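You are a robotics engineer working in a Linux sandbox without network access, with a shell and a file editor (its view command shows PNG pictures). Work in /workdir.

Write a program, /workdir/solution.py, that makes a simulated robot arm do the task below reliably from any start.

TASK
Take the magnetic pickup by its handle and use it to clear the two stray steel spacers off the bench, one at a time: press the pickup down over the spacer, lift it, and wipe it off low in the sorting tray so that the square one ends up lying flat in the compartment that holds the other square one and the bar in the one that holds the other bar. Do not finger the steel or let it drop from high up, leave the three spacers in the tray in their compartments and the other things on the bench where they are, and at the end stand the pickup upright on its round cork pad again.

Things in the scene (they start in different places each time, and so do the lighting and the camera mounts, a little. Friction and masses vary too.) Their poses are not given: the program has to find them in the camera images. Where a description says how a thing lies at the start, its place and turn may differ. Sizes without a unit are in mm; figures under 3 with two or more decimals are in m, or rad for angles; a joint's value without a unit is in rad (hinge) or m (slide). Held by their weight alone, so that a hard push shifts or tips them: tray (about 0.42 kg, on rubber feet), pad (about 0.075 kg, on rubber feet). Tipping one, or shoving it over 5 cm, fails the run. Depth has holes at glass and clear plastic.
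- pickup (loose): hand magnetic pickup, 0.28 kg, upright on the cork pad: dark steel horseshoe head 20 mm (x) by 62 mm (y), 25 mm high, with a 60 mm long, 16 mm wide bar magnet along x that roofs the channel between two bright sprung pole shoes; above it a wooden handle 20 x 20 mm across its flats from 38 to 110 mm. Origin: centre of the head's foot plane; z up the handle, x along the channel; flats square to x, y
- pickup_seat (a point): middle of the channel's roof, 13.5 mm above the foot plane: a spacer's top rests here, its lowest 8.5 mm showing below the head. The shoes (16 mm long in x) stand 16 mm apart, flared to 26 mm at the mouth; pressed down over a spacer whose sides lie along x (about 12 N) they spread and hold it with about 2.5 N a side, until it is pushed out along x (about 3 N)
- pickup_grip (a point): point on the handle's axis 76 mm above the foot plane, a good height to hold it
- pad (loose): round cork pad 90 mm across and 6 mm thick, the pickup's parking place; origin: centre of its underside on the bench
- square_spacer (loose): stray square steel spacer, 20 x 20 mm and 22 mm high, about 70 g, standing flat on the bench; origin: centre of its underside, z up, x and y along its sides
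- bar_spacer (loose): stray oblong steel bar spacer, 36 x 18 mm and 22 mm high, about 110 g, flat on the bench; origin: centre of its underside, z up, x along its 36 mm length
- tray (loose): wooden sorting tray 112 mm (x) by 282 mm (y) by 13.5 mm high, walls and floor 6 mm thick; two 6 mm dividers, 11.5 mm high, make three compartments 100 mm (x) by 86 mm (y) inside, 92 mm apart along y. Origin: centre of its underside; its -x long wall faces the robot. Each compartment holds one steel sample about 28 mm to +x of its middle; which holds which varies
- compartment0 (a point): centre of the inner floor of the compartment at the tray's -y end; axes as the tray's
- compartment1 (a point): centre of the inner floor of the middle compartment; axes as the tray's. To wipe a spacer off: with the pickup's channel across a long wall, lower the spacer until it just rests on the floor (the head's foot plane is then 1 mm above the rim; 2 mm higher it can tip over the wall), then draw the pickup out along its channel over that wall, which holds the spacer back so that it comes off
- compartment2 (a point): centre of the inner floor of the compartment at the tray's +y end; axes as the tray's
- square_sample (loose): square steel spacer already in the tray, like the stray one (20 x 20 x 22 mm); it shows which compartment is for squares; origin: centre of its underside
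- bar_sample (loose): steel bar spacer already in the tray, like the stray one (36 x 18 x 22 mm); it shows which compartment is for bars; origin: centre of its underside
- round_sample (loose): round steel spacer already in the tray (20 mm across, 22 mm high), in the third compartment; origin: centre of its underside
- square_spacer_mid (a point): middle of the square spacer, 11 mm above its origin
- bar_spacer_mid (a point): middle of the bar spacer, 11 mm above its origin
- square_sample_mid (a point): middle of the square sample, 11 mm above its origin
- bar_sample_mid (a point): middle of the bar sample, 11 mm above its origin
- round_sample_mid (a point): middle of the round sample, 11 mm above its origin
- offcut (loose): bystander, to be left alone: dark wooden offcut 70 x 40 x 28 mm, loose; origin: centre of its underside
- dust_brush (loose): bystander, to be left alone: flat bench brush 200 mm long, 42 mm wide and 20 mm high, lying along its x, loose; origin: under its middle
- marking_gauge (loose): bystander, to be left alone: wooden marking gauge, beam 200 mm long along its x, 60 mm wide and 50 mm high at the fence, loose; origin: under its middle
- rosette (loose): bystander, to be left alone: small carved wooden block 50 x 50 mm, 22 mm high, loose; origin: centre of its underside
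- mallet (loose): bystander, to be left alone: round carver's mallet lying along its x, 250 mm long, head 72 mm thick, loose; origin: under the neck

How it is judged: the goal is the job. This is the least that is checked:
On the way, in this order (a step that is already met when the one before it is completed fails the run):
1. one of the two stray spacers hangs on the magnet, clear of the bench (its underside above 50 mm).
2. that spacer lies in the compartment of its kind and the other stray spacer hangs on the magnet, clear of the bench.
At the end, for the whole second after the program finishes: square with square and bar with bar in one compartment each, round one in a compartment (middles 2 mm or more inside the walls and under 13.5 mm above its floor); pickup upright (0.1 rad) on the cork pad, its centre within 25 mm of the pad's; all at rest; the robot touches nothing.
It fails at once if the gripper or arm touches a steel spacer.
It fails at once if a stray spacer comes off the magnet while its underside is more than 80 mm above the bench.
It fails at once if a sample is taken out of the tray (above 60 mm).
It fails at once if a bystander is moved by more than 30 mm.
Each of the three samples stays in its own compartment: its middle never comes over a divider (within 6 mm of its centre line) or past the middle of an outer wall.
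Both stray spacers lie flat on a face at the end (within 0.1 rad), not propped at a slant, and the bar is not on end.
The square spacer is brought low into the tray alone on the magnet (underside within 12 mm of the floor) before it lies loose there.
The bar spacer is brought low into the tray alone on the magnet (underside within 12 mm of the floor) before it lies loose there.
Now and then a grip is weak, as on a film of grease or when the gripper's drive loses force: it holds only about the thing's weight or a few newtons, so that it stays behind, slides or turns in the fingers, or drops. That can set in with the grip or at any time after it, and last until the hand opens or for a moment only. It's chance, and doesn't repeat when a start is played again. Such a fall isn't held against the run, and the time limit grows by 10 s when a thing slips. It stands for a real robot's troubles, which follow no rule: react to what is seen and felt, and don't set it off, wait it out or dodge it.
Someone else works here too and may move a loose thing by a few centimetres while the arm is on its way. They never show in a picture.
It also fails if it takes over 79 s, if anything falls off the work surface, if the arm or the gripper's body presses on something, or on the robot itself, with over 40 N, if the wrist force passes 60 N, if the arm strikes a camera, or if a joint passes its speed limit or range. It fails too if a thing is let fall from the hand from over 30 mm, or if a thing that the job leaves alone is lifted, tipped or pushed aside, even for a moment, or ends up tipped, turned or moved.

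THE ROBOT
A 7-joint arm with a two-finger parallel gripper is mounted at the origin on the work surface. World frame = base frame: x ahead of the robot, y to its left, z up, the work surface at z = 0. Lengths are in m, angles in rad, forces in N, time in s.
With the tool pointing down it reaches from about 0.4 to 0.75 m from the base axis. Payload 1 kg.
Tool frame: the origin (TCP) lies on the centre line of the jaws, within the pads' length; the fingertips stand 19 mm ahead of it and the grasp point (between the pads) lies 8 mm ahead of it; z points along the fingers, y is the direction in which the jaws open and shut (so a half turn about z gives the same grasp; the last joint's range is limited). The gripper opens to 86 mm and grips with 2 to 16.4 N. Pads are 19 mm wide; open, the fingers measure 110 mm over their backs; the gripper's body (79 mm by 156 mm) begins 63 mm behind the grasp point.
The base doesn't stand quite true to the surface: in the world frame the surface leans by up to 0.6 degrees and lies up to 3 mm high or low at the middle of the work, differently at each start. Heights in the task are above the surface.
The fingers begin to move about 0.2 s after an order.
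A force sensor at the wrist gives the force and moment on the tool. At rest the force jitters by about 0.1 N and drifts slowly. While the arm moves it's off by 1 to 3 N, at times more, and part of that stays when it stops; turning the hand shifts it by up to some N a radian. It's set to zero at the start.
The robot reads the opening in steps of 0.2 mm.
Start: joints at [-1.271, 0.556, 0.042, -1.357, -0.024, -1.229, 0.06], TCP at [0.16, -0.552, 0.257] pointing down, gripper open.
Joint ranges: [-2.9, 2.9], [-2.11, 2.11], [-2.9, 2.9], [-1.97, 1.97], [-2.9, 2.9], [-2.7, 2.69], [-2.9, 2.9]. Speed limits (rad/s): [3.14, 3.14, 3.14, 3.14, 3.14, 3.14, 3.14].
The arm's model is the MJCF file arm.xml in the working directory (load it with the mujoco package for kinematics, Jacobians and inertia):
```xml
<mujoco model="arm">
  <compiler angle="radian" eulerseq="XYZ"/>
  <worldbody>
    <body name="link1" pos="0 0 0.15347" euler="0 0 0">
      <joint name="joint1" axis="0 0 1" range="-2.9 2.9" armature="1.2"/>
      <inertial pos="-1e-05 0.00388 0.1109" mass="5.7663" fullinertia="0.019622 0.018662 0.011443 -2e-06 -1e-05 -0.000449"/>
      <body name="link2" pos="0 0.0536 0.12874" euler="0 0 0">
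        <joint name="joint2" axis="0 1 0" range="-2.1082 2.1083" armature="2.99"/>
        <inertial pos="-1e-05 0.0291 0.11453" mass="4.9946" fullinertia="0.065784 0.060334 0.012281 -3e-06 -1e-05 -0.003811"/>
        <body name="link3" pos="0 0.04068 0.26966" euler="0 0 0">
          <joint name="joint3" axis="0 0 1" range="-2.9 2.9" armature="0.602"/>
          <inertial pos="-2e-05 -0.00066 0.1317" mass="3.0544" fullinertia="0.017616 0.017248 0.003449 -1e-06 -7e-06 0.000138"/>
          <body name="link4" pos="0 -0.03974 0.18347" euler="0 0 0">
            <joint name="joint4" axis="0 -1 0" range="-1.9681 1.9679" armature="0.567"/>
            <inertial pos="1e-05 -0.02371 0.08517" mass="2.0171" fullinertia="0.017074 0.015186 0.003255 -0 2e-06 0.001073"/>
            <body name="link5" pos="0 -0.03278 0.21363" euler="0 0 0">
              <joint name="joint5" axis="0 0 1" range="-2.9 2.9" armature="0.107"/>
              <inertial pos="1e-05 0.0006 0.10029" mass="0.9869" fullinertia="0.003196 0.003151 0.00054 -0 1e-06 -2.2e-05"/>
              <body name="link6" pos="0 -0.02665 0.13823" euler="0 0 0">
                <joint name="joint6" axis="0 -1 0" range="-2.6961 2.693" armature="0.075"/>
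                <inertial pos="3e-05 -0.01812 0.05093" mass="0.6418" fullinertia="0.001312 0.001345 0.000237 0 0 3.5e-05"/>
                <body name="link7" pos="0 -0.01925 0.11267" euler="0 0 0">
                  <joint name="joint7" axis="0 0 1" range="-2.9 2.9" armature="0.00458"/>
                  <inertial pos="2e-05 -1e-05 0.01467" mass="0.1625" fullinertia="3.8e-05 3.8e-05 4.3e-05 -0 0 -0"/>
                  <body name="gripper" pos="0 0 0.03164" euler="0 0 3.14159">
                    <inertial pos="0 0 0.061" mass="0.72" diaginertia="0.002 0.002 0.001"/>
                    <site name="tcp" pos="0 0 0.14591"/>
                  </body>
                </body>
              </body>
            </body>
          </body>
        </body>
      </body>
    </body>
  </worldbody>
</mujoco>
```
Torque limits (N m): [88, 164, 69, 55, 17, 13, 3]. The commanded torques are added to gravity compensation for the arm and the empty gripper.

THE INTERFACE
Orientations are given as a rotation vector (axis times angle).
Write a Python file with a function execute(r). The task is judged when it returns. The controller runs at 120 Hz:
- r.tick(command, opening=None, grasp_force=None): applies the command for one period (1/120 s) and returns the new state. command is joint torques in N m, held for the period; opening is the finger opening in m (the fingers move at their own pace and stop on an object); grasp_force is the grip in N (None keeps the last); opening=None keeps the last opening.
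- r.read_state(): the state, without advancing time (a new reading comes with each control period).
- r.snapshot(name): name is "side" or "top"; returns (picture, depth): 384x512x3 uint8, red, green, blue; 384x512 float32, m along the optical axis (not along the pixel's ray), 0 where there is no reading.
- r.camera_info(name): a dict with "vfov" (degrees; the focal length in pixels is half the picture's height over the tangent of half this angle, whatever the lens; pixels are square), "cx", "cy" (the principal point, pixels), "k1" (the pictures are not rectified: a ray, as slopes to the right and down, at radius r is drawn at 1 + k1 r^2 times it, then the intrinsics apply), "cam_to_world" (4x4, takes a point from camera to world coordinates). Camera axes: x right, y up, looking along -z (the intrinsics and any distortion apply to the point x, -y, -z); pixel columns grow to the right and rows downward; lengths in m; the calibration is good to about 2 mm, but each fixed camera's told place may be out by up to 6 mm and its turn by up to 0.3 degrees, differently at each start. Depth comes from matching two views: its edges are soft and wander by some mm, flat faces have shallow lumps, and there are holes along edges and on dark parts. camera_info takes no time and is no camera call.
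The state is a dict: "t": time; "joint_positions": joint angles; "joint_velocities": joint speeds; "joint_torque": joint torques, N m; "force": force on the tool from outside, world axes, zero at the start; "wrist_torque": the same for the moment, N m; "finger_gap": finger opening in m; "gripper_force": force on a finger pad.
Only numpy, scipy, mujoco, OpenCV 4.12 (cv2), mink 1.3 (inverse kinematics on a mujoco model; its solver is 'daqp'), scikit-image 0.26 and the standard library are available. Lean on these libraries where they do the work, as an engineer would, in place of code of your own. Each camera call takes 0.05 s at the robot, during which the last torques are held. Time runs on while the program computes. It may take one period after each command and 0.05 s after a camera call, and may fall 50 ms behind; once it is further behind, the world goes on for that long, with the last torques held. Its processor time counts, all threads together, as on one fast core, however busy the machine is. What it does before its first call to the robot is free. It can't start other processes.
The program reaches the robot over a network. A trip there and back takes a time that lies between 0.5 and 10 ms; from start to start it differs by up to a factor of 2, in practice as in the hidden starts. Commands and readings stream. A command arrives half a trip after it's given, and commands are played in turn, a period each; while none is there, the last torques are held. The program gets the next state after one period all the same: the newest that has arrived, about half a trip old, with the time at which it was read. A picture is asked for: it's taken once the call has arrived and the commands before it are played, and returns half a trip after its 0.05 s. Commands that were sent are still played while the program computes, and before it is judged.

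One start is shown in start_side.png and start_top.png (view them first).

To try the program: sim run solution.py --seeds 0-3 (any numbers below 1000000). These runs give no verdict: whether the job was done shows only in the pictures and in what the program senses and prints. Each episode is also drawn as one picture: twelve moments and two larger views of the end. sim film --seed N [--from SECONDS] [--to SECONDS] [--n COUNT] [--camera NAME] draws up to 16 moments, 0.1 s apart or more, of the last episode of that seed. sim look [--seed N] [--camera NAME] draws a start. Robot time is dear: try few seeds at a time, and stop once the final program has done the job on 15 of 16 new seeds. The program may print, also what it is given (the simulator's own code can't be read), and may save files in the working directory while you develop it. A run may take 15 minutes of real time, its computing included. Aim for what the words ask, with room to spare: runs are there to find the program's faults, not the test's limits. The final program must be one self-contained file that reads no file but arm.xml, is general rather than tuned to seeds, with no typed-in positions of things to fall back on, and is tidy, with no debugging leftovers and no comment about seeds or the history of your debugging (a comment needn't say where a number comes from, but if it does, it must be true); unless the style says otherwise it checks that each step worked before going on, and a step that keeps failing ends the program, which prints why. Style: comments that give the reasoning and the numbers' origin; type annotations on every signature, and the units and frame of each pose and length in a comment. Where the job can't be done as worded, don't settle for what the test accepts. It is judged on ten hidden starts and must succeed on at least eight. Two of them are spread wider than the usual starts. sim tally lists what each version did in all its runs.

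View /workdir/start_side.png

View /workdir/start_top.png

```bash
cd /workdir; ls -la; cat arm.xml | head -5; sim --help; sim run --help; sim look --help; sim film --help; nproc; python -V
```

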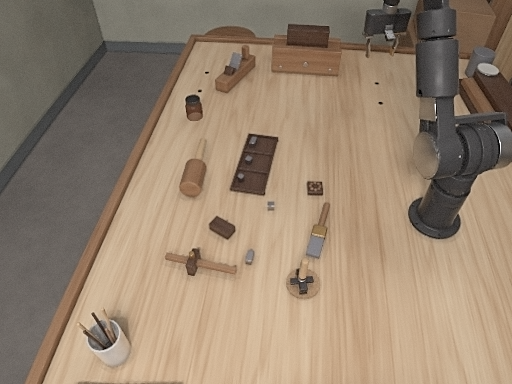

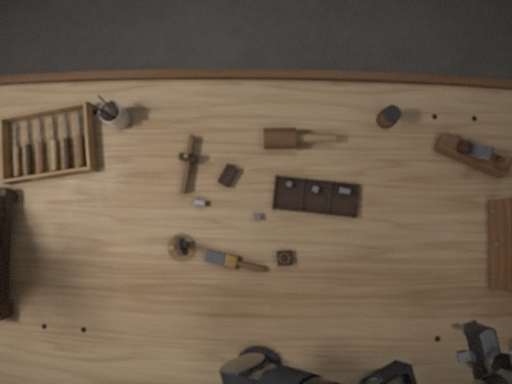

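```text
total 508
drwxr-xr-x  3 agent agent   4096 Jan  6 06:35 .
drwxr-xr-x 23 root  root    4096 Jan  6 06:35 ..
-rw-r--r--  1 agent agent   2420 Jan  1  1970 arm.xml
drwxr-xr-x  2 agent agent   4096 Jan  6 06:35 pics
-rw-r--r--  1 agent agent 270766 Jan  1  1970 start_side.png
-rw-r--r--  1 agent agent 226946 Jan  1  1970 start_top.png
<mujoco model="arm">
  <compiler angle="radian" eulerseq="XYZ"/>
  <worldbody>
    <body name="link1" pos="0 0 0.15347" euler="0 0 0">
      <joint name="joint1" axis="0 0 1" range="-2.9 2.9" armature="1.2"/>
usage: sim [-h] {run,look,film,tally} ...

positional arguments:
  {run,look,film,tally}

options:
  -h, --help            show this help message and exit
usage: sim run [-h] [--seeds SEEDS] [--film] program

positional arguments:
  program

options:
  -h, --help     show this help message and exit
  --seeds SEEDS
  --film
usage: sim look [-h] [--seed SEED] [--camera CAMERA]

options:
  -h, --help       show this help message and exit
  --seed SEED
  --camera CAMERA
usage: sim film [-h] [--seed SEED] [--from START] [--to STOP] [--n N]
                [--camera CAMERA]

options:
  -h, --help       show this help message and exit
  --seed SEED
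  --from START
  --to STOP
  --n N
  --camera CAMERA
4
Python 3.13.15
```

```bash
cd /workdir; mkdir -p data; cat > grab.py <<'E'
import numpy as np, pickle, time, os
def execute(r):
    out={'info':{n:r.camera_info(n) for n in('side','top')},'s':r.read_state(),'side':[],'top':[]}
    for i in range(4):
        for n in('side','top'):
            out[n].append(r.snapshot(n))
            r.tick(np.zeros(7))
    k=len(os.listdir('data'))
    pickle.dump(out,open(f'data/g{k}_{time.time_ns()%100000}.pkl','wb'))
    print(k,out['info'],r.read_state())
E
sim run grab.py --seeds 0-1; ls data pics
```

```text
seed 0: ran (1.86 s)
  peaks (forces smoothed over 0.04 s; joint_speed as a share of its limit): {'wrist_N': 0.88, 'joint_speed': 0.02}
  printed:
    0 {'side': {'vfov': 52.634115278987274, 'cx': 254.93139120546232, 'cy': 189.0902738128532, 'k1': -0.09159383523307164, 'cam_to_world': array([[-0.98915992,  0.11652884, -0.08935142,  0.46680137],
           [-0.14615631, -0.72254998,  0.67569214,  0.76881481],
           [ 0.01417676,  0.68142685,  0.73174891,  0.91279962],
           [ 0.        ,  0.        ,  0.        ,  1.        ]])}, 'top': {'vfov': 55.21710086178744, 'cx': 252.83718334581874, 'cy': 193.65294980078548, 'k1': -0.1189465495771737, 'cam_to_world': array([[-0.00735169,  0.99691592, -0.07813193,  0.47932178],
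           [-0.99996707, -0.00759778, -0.00285289, -0.00755588],
           [-0.00343772,  0.07810838,  0.99693895,  1.21674962],
           [ 0.        ,  0.        ,  0.        ,  1.        ]])}} {'t': 0.55, 'joint_positions': array([-1.271356  ,  0.56578941,  0.04360178, -1.36615419, -0.02157416,
           -1.22924731,  0.06029915]), 'joint_velocities': array([-0.00116433, -0.00411189,  0.00117108,  0.00133575, -0.00068088,
           -0.001164  , -0.00220787]), 'joint_torque': array([-8.95213063e-02, -2.95563739e+01, -1.77315568e+00,  9.32286618e+00,
           -6.26215645e-01, -2.50192913e-02,  3.32926423e-02]), 'force': array([-0.25202888, -0.26839393, -0.14528603]), 'wrist_torque': array([-0.00899964,  0.01028842, -0.00075578]), 'gripper_force': 0.0, 'finger_gap': 0.085484}
seed 1: ran (1.79 s)
  peaks (forces smoothed over 0.04 s; joint_speed as a share of its limit): {'wrist_N': 0.83, 'joint_speed': 0.02}
  printed:
    1 {'side': {'vfov': 52.634115278987274, 'cx': 254.93139120546232, 'cy': 189.0902738128532, 'k1': -0.09159383523307164, 'cam_to_world': array([[-0.99382244,  0.07704278, -0.0798835 ,  0.47383397],
           [-0.11081189, -0.72866396,  0.67584729,  0.788717  ],
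           [-0.00613907,  0.68052424,  0.73269985,  0.92046614],
           [ 0.        ,  0.        ,  0.        ,  1.        ]])}, 'top': {'vfov': 55.21710086178744, 'cx': 252.83718334581874, 'cy': 193.65294980078548, 'k1': -0.1189465495771737, 'cam_to_world': array([[-2.01440878e-02,  9.96606607e-01, -7.98090642e-02,
             4.71840280e-01],
           [-9.99795533e-01, -2.02205398e-02, -1.49789443e-04,
             1.04666273e-02],
           [-1.76306351e-03,  7.97897285e-02,  9.96810158e-01,
             1.23583329e+00],
           [ 0.00000000e+00,  0.00000000e+00,  0.00000000e+00,
             1.00000000e+00]])}} {'t': 0.4917, 'joint_positions': array([-1.27157051,  0.56581564,  0.04353206, -1.36614742, -0.02162564,
           -1.22923427,  0.06030136]), 'joint_velocities': array([-0.0002807 , -0.00251687,  0.00033615, -0.00120452,  0.00146357,
           -0.00165157,  0.00217227]), 'joint_torque': array([ 2.35018848e-01, -2.96557076e+01, -1.69061712e+00,  9.30277553e+00,
           -6.20175546e-01,  3.22865385e-02,  2.84400541e-02]), 'force': array([-0.06293763,  0.17868465,  0.15764963]), 'wrist_torque': array([-0.00012897,  0.00178377,  0.00177812]), 'gripper_force': 0.0, 'finger_gap': 0.085484}
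seed 0 drawn, picture: /workdir/pics/film_2_0.png
seed 1 drawn, picture: /workdir/pics/film_2_1.png
2 run
data:
g0_97491.pkl
g1_21852.pkl

pics:
film_2_0.png
film_2_1.png
```

```bash
cd /workdir; cat > v.py <<'E'
import numpy as np,pickle,glob,cv2,sys
def rays(info):
    f=192/np.tan(np.radians(info['vfov'])/2)
    u,v=np.meshgrid(np.arange(512.),np.arange(384.))
    xd,yd=(u-info['cx'])/f,(v-info['cy'])/f
    x,y=xd,yd
    for _ in range(15):
        s=1+info['k1']*(x*x+y*y);x,y=xd/s,yd/s
    return np.stack([x,-y,-np.ones_like(x)],-1)@info['cam_to_world'][:3,:3].T
if __name__=='__main__':
  for k in (0,1):
    d=pickle.load(open(glob.glob(f'data/g{k}_*')[0],'rb'))
    rows=[]
    for n,(a,b,c,e) in (('top',(110,290,140,400)),('side',(120,300,130,390))):
        im=np.mean([s[0] for s in d[n]],0); D=np.array([s[1] for s in d[n]])
        print(n,'rgb noise',np.std([s[0] for s in d[n]],0,ddof=1).mean(),'depth noise',np.median(np.std(D,0,ddof=1)[a:b,c:e]))
        cnt=(D>0).sum(0); dm=D.sum(0)/np.maximum(cnt,1)
        P=rays(d['info'][n])*dm[...,None]+d['info'][n]['cam_to_world'][:3,3]
        h=cv2.applyColorMap(np.clip((P[...,2]+.01)/.05*255,0,255).astype(np.uint8),cv2.COLORMAP_TURBO); h[cnt==0]=0
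        rows.append(np.hstack([cv2.resize(x[a:b,c:e],None,fx=4,fy=4,interpolation=cv2.INTER_NEAREST) for x in (im[...,::-1].astype(np.uint8),h)]))
    cv2.imwrite(f'pics/v{k}.png',np.vstack(rows))
E
python v.py
```

View /workdir/pics/v0.png

View /workdir/pics/v1.png

View /workdir/pics/film_2_0.png

```text
top rgb noise 1.4698006662347636 depth noise 0.002215032
side rgb noise 2.043010926924762 depth noise 0.002313808
top rgb noise 1.5118602836515196 depth noise 0.002294174
side rgb noise 1.965633172762965 depth noise 0.0023218668
```

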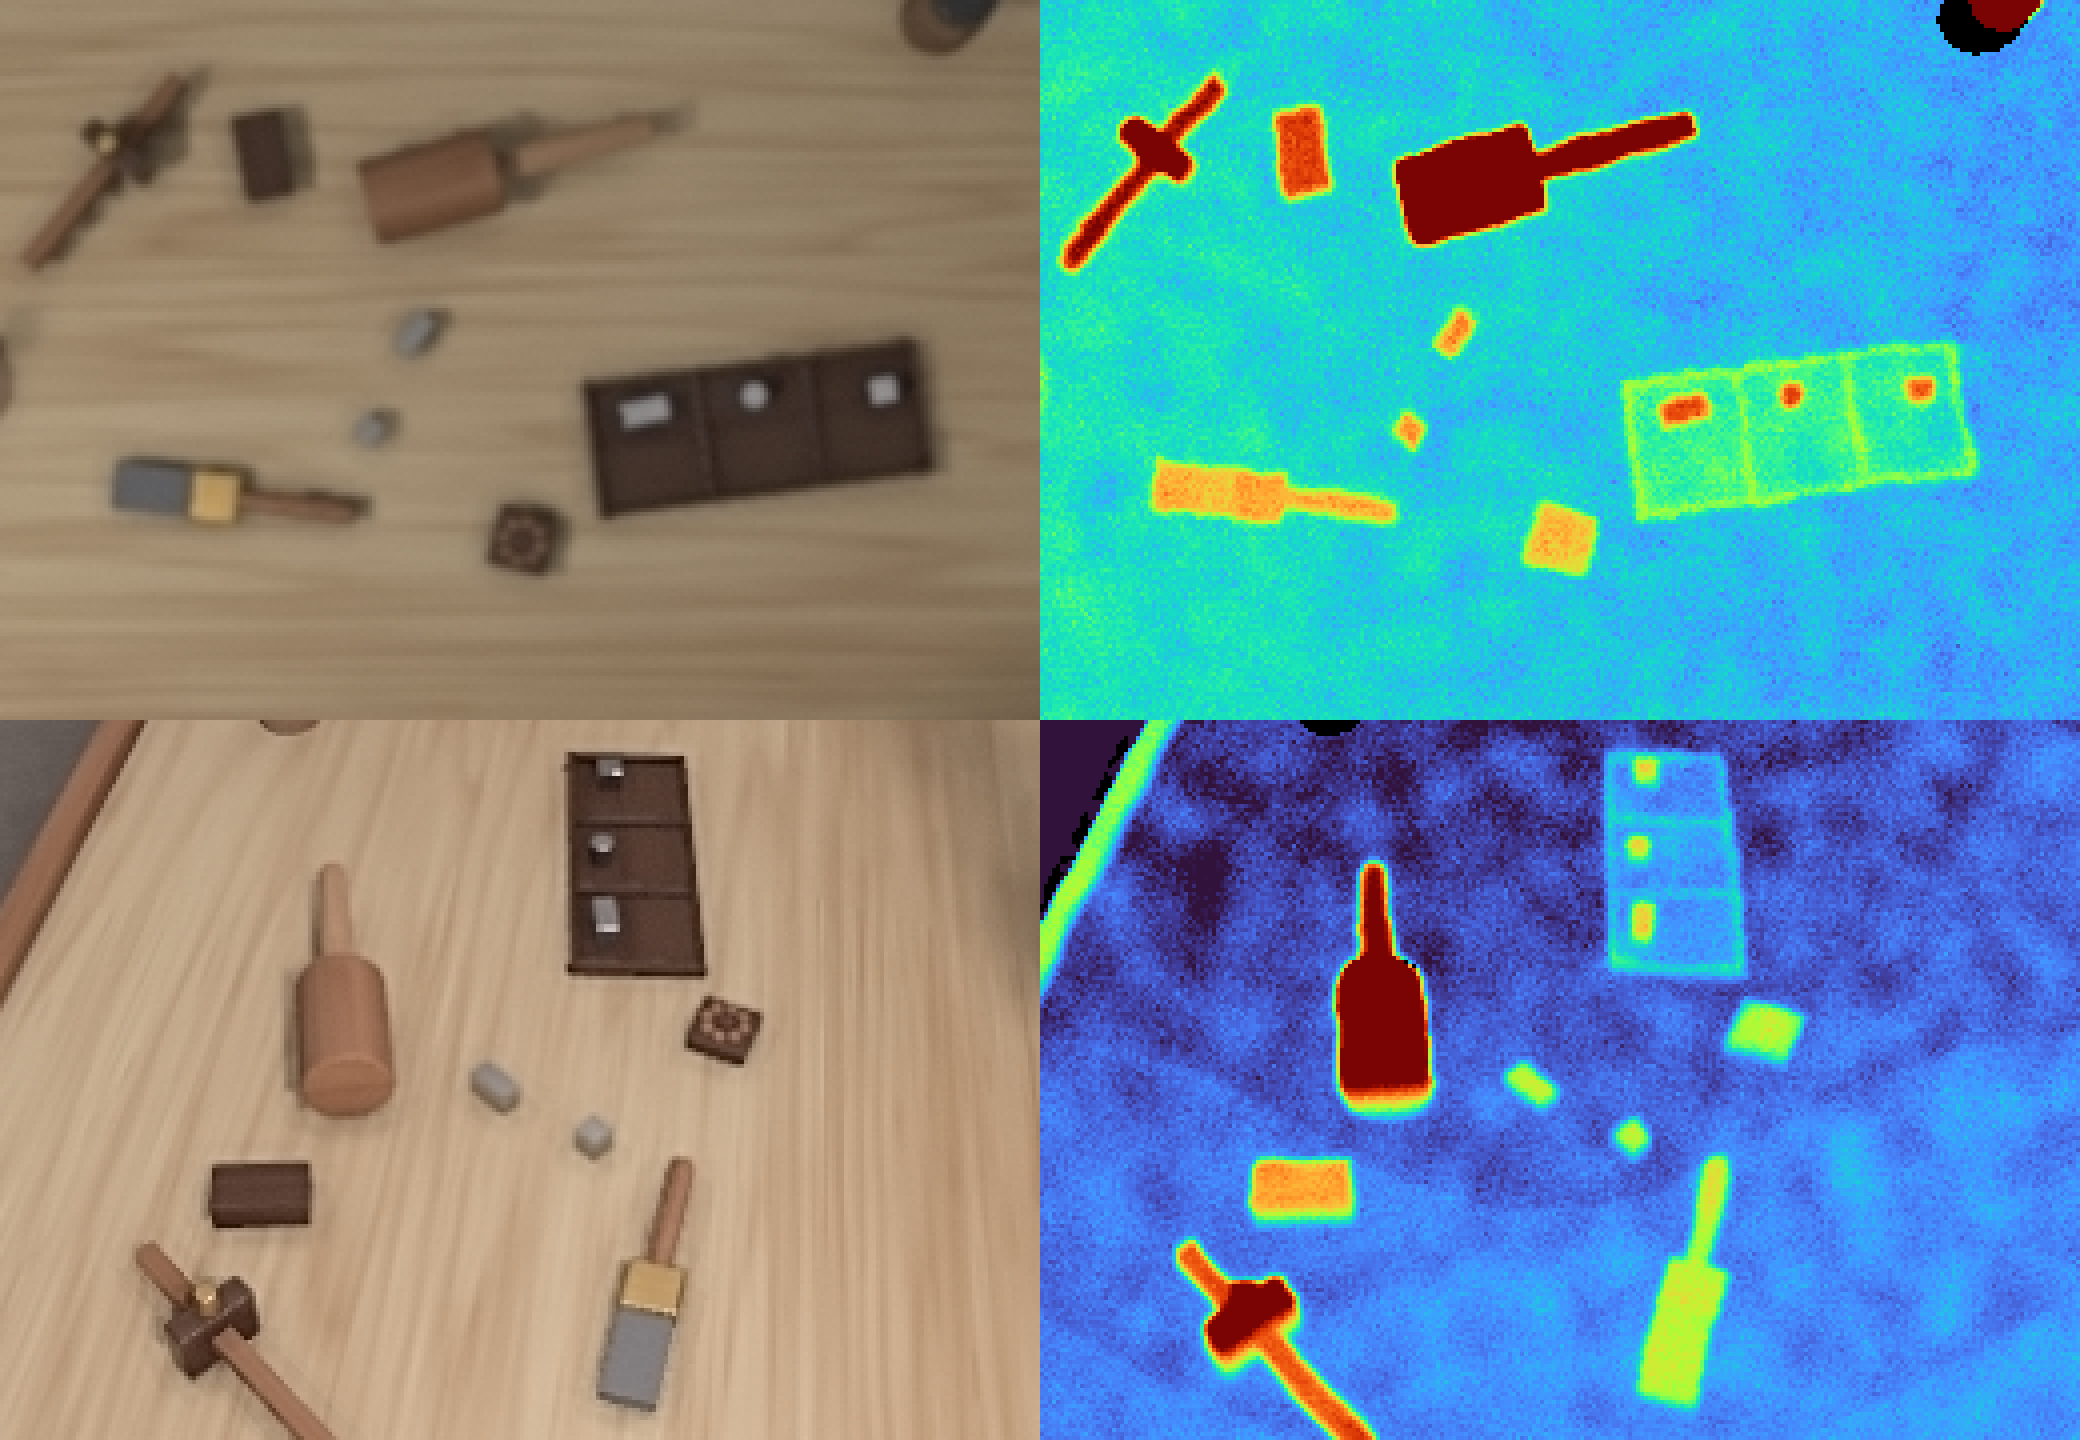

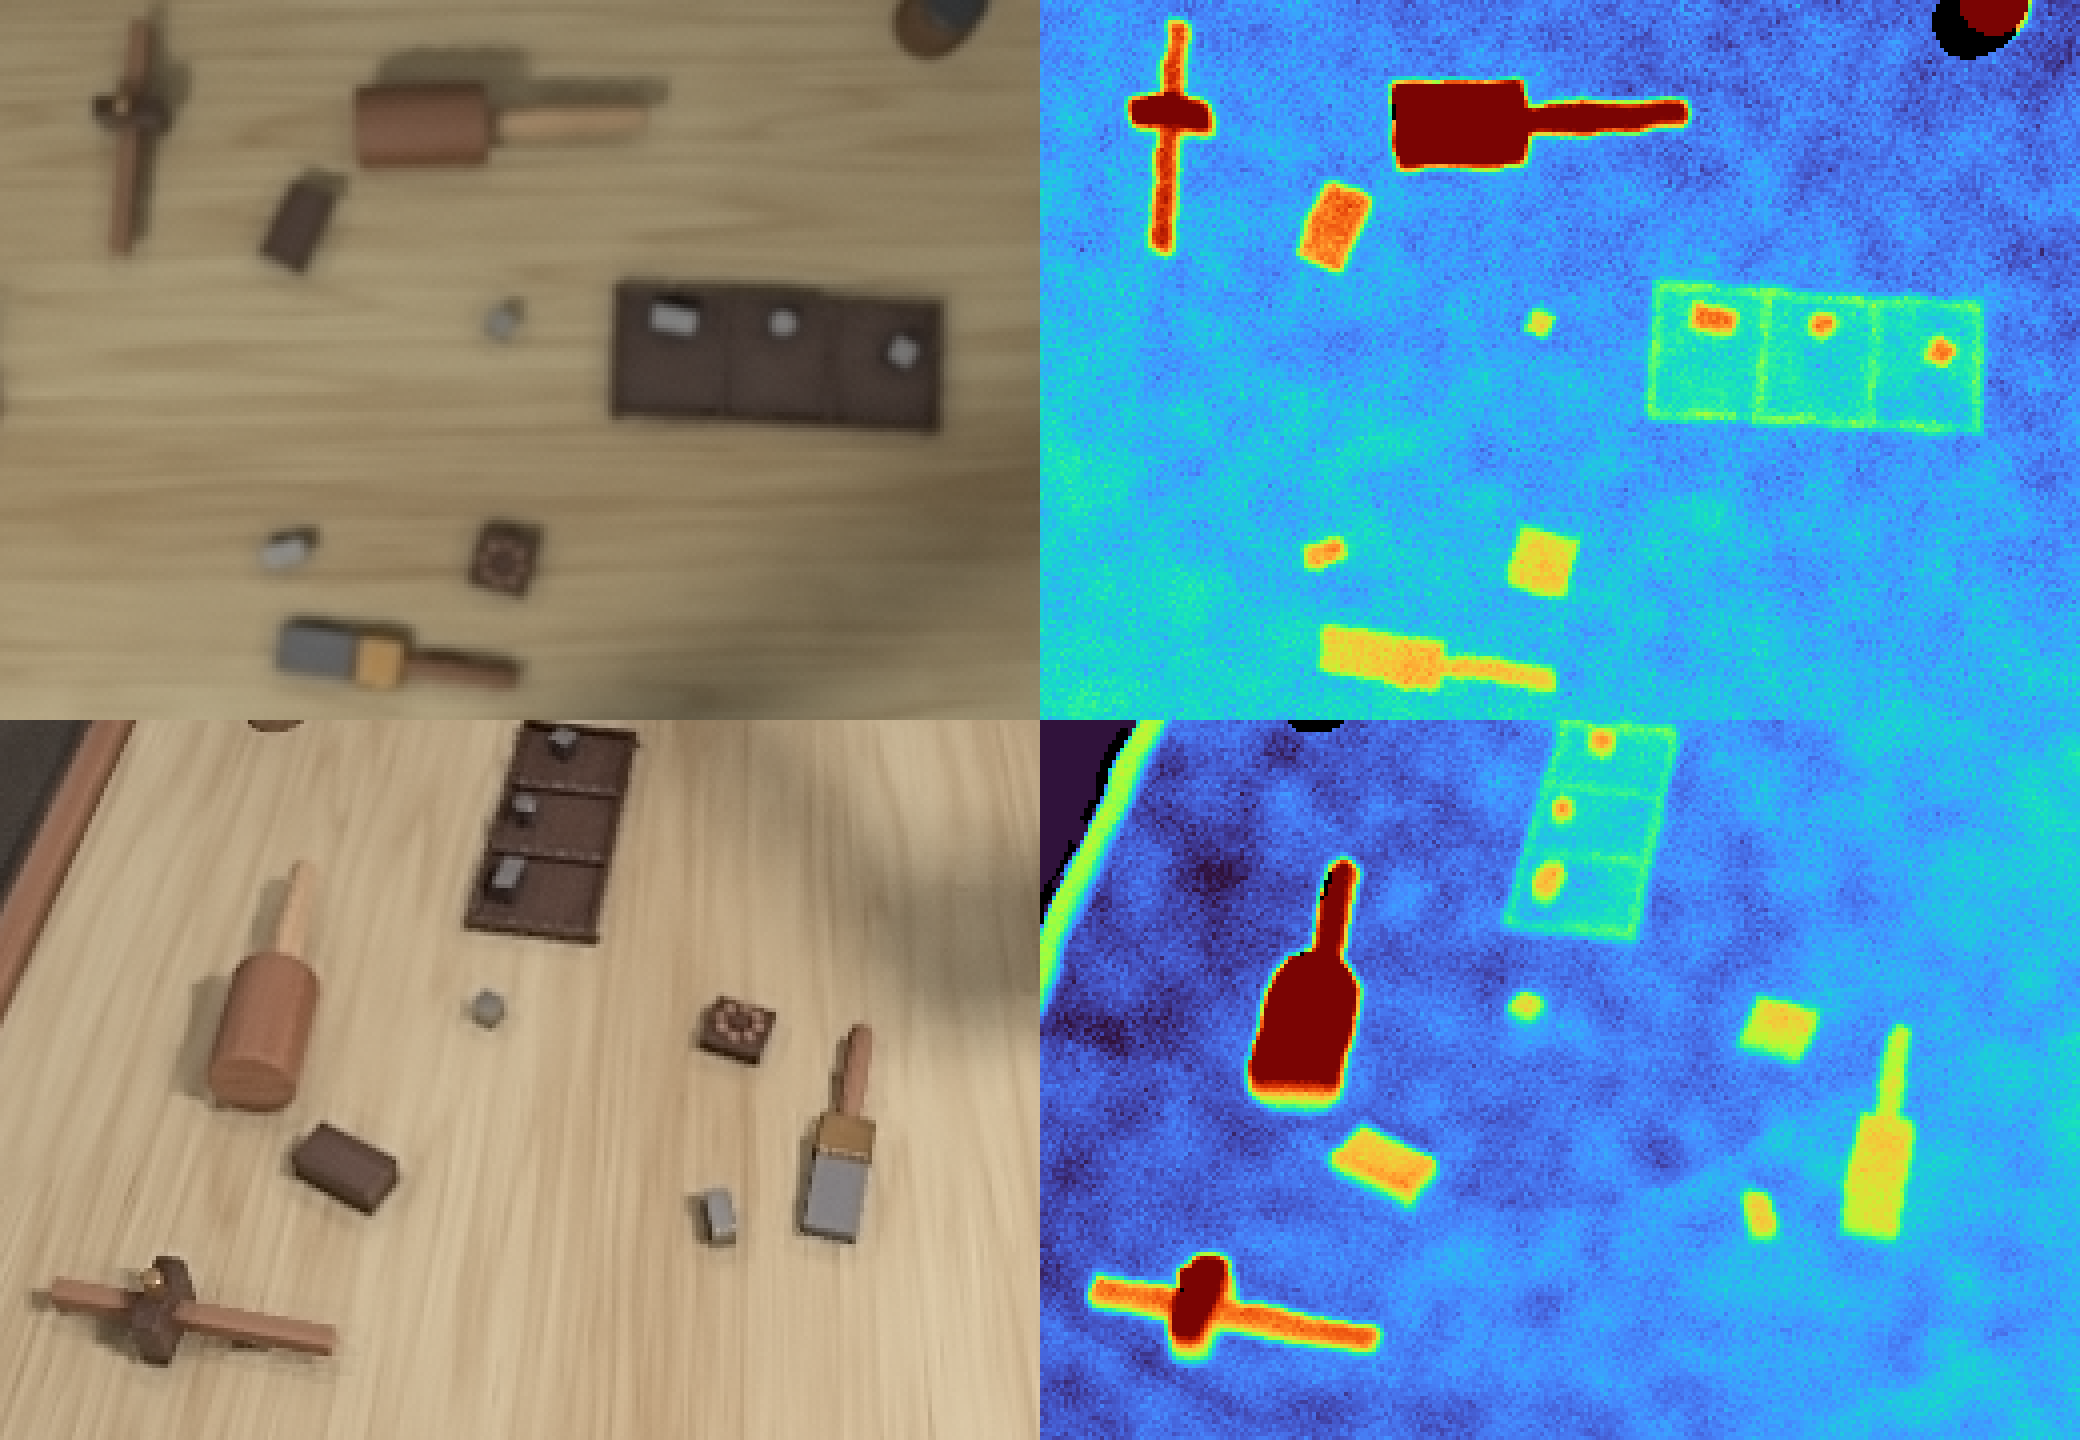

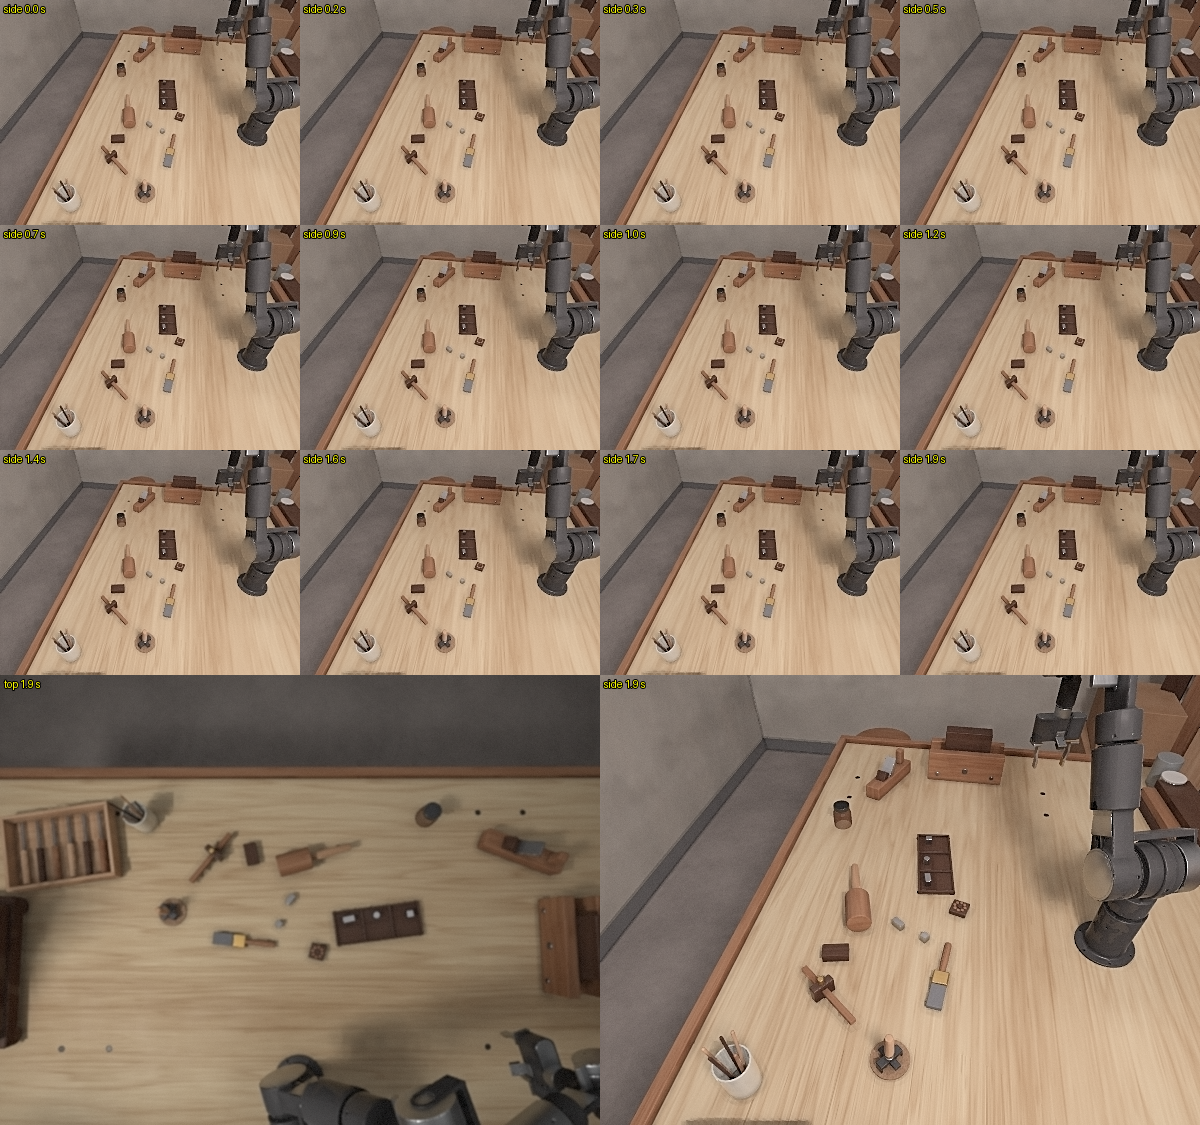

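```bash
cd /workdir; sed -i 's/range(4)/range(6)/; s/print(k,out.*/print(k)/' grab.py; sim run grab.py --seeds 2-11 | grep -v peaks | tr '\n' ' '; ls data
cat > v2.py <<'E'
from v import *
ims=[]
for k in range(12):
    d=pickle.load(open(glob.glob(f'data/g{k}_*')[0],'rb'))
    ims.append(np.mean([s[0] for s in d['top']],0)[90:330,90:430,::-1].astype(np.uint8))
cv2.imwrite('pics/all.png',cv2.resize(np.vstack([np.hstack(ims[i:i+4]) for i in (0,4,8)]),None,fx=1.4,fy=1.4))
E
python v2.py
```

View /workdir/pics/all.png

```text
seed 2: ran (2.04 s)   printed:     2 seed 3: ran (2.03 s)   printed:     5 seed 4: ran (2.03 s)   printed:     4 seed 5: ran (2.03 s)   printed:     3 seed 6: ran (2.15 s)   printed:     6 seed 7: ran (2.13 s)   printed:     7 seed 8: ran (2.04 s)   printed:     9 seed 9: ran (2.05 s)   printed:     8 seed 10: ran (2.04 s)   printed:     10 seed 11: ran (2.04 s)   printed:     11 seed 2 drawn, picture: /workdir/pics/film_12_2.png seed 3 drawn, picture: /workdir/pics/film_12_3.png seed 4 drawn, picture: /workdir/pics/film_12_4.png seed 5 drawn, picture: /workdir/pics/film_12_5.png seed 6 drawn, picture: /workdir/pics/film_12_6.png seed 7 drawn, picture: /workdir/pics/film_12_7.png seed 8 drawn, picture: /workdir/pics/film_12_8.png seed 9 drawn, picture: /workdir/pics/film_12_9.png seed 10 drawn, picture: /workdir/pics/film_12_10.png seed 11 drawn, picture: /workdir/pics/film_12_11.png 10 run g0_97491.pkl
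g10_20922.pkl
g11_87034.pkl
g1_21852.pkl
g2_88112.pkl
g3_43733.pkl
g4_77846.pkl
g5_96481.pkl
g6_88159.pkl
g7_41001.pkl
g8_91231.pkl
g9_92955.pkl
```

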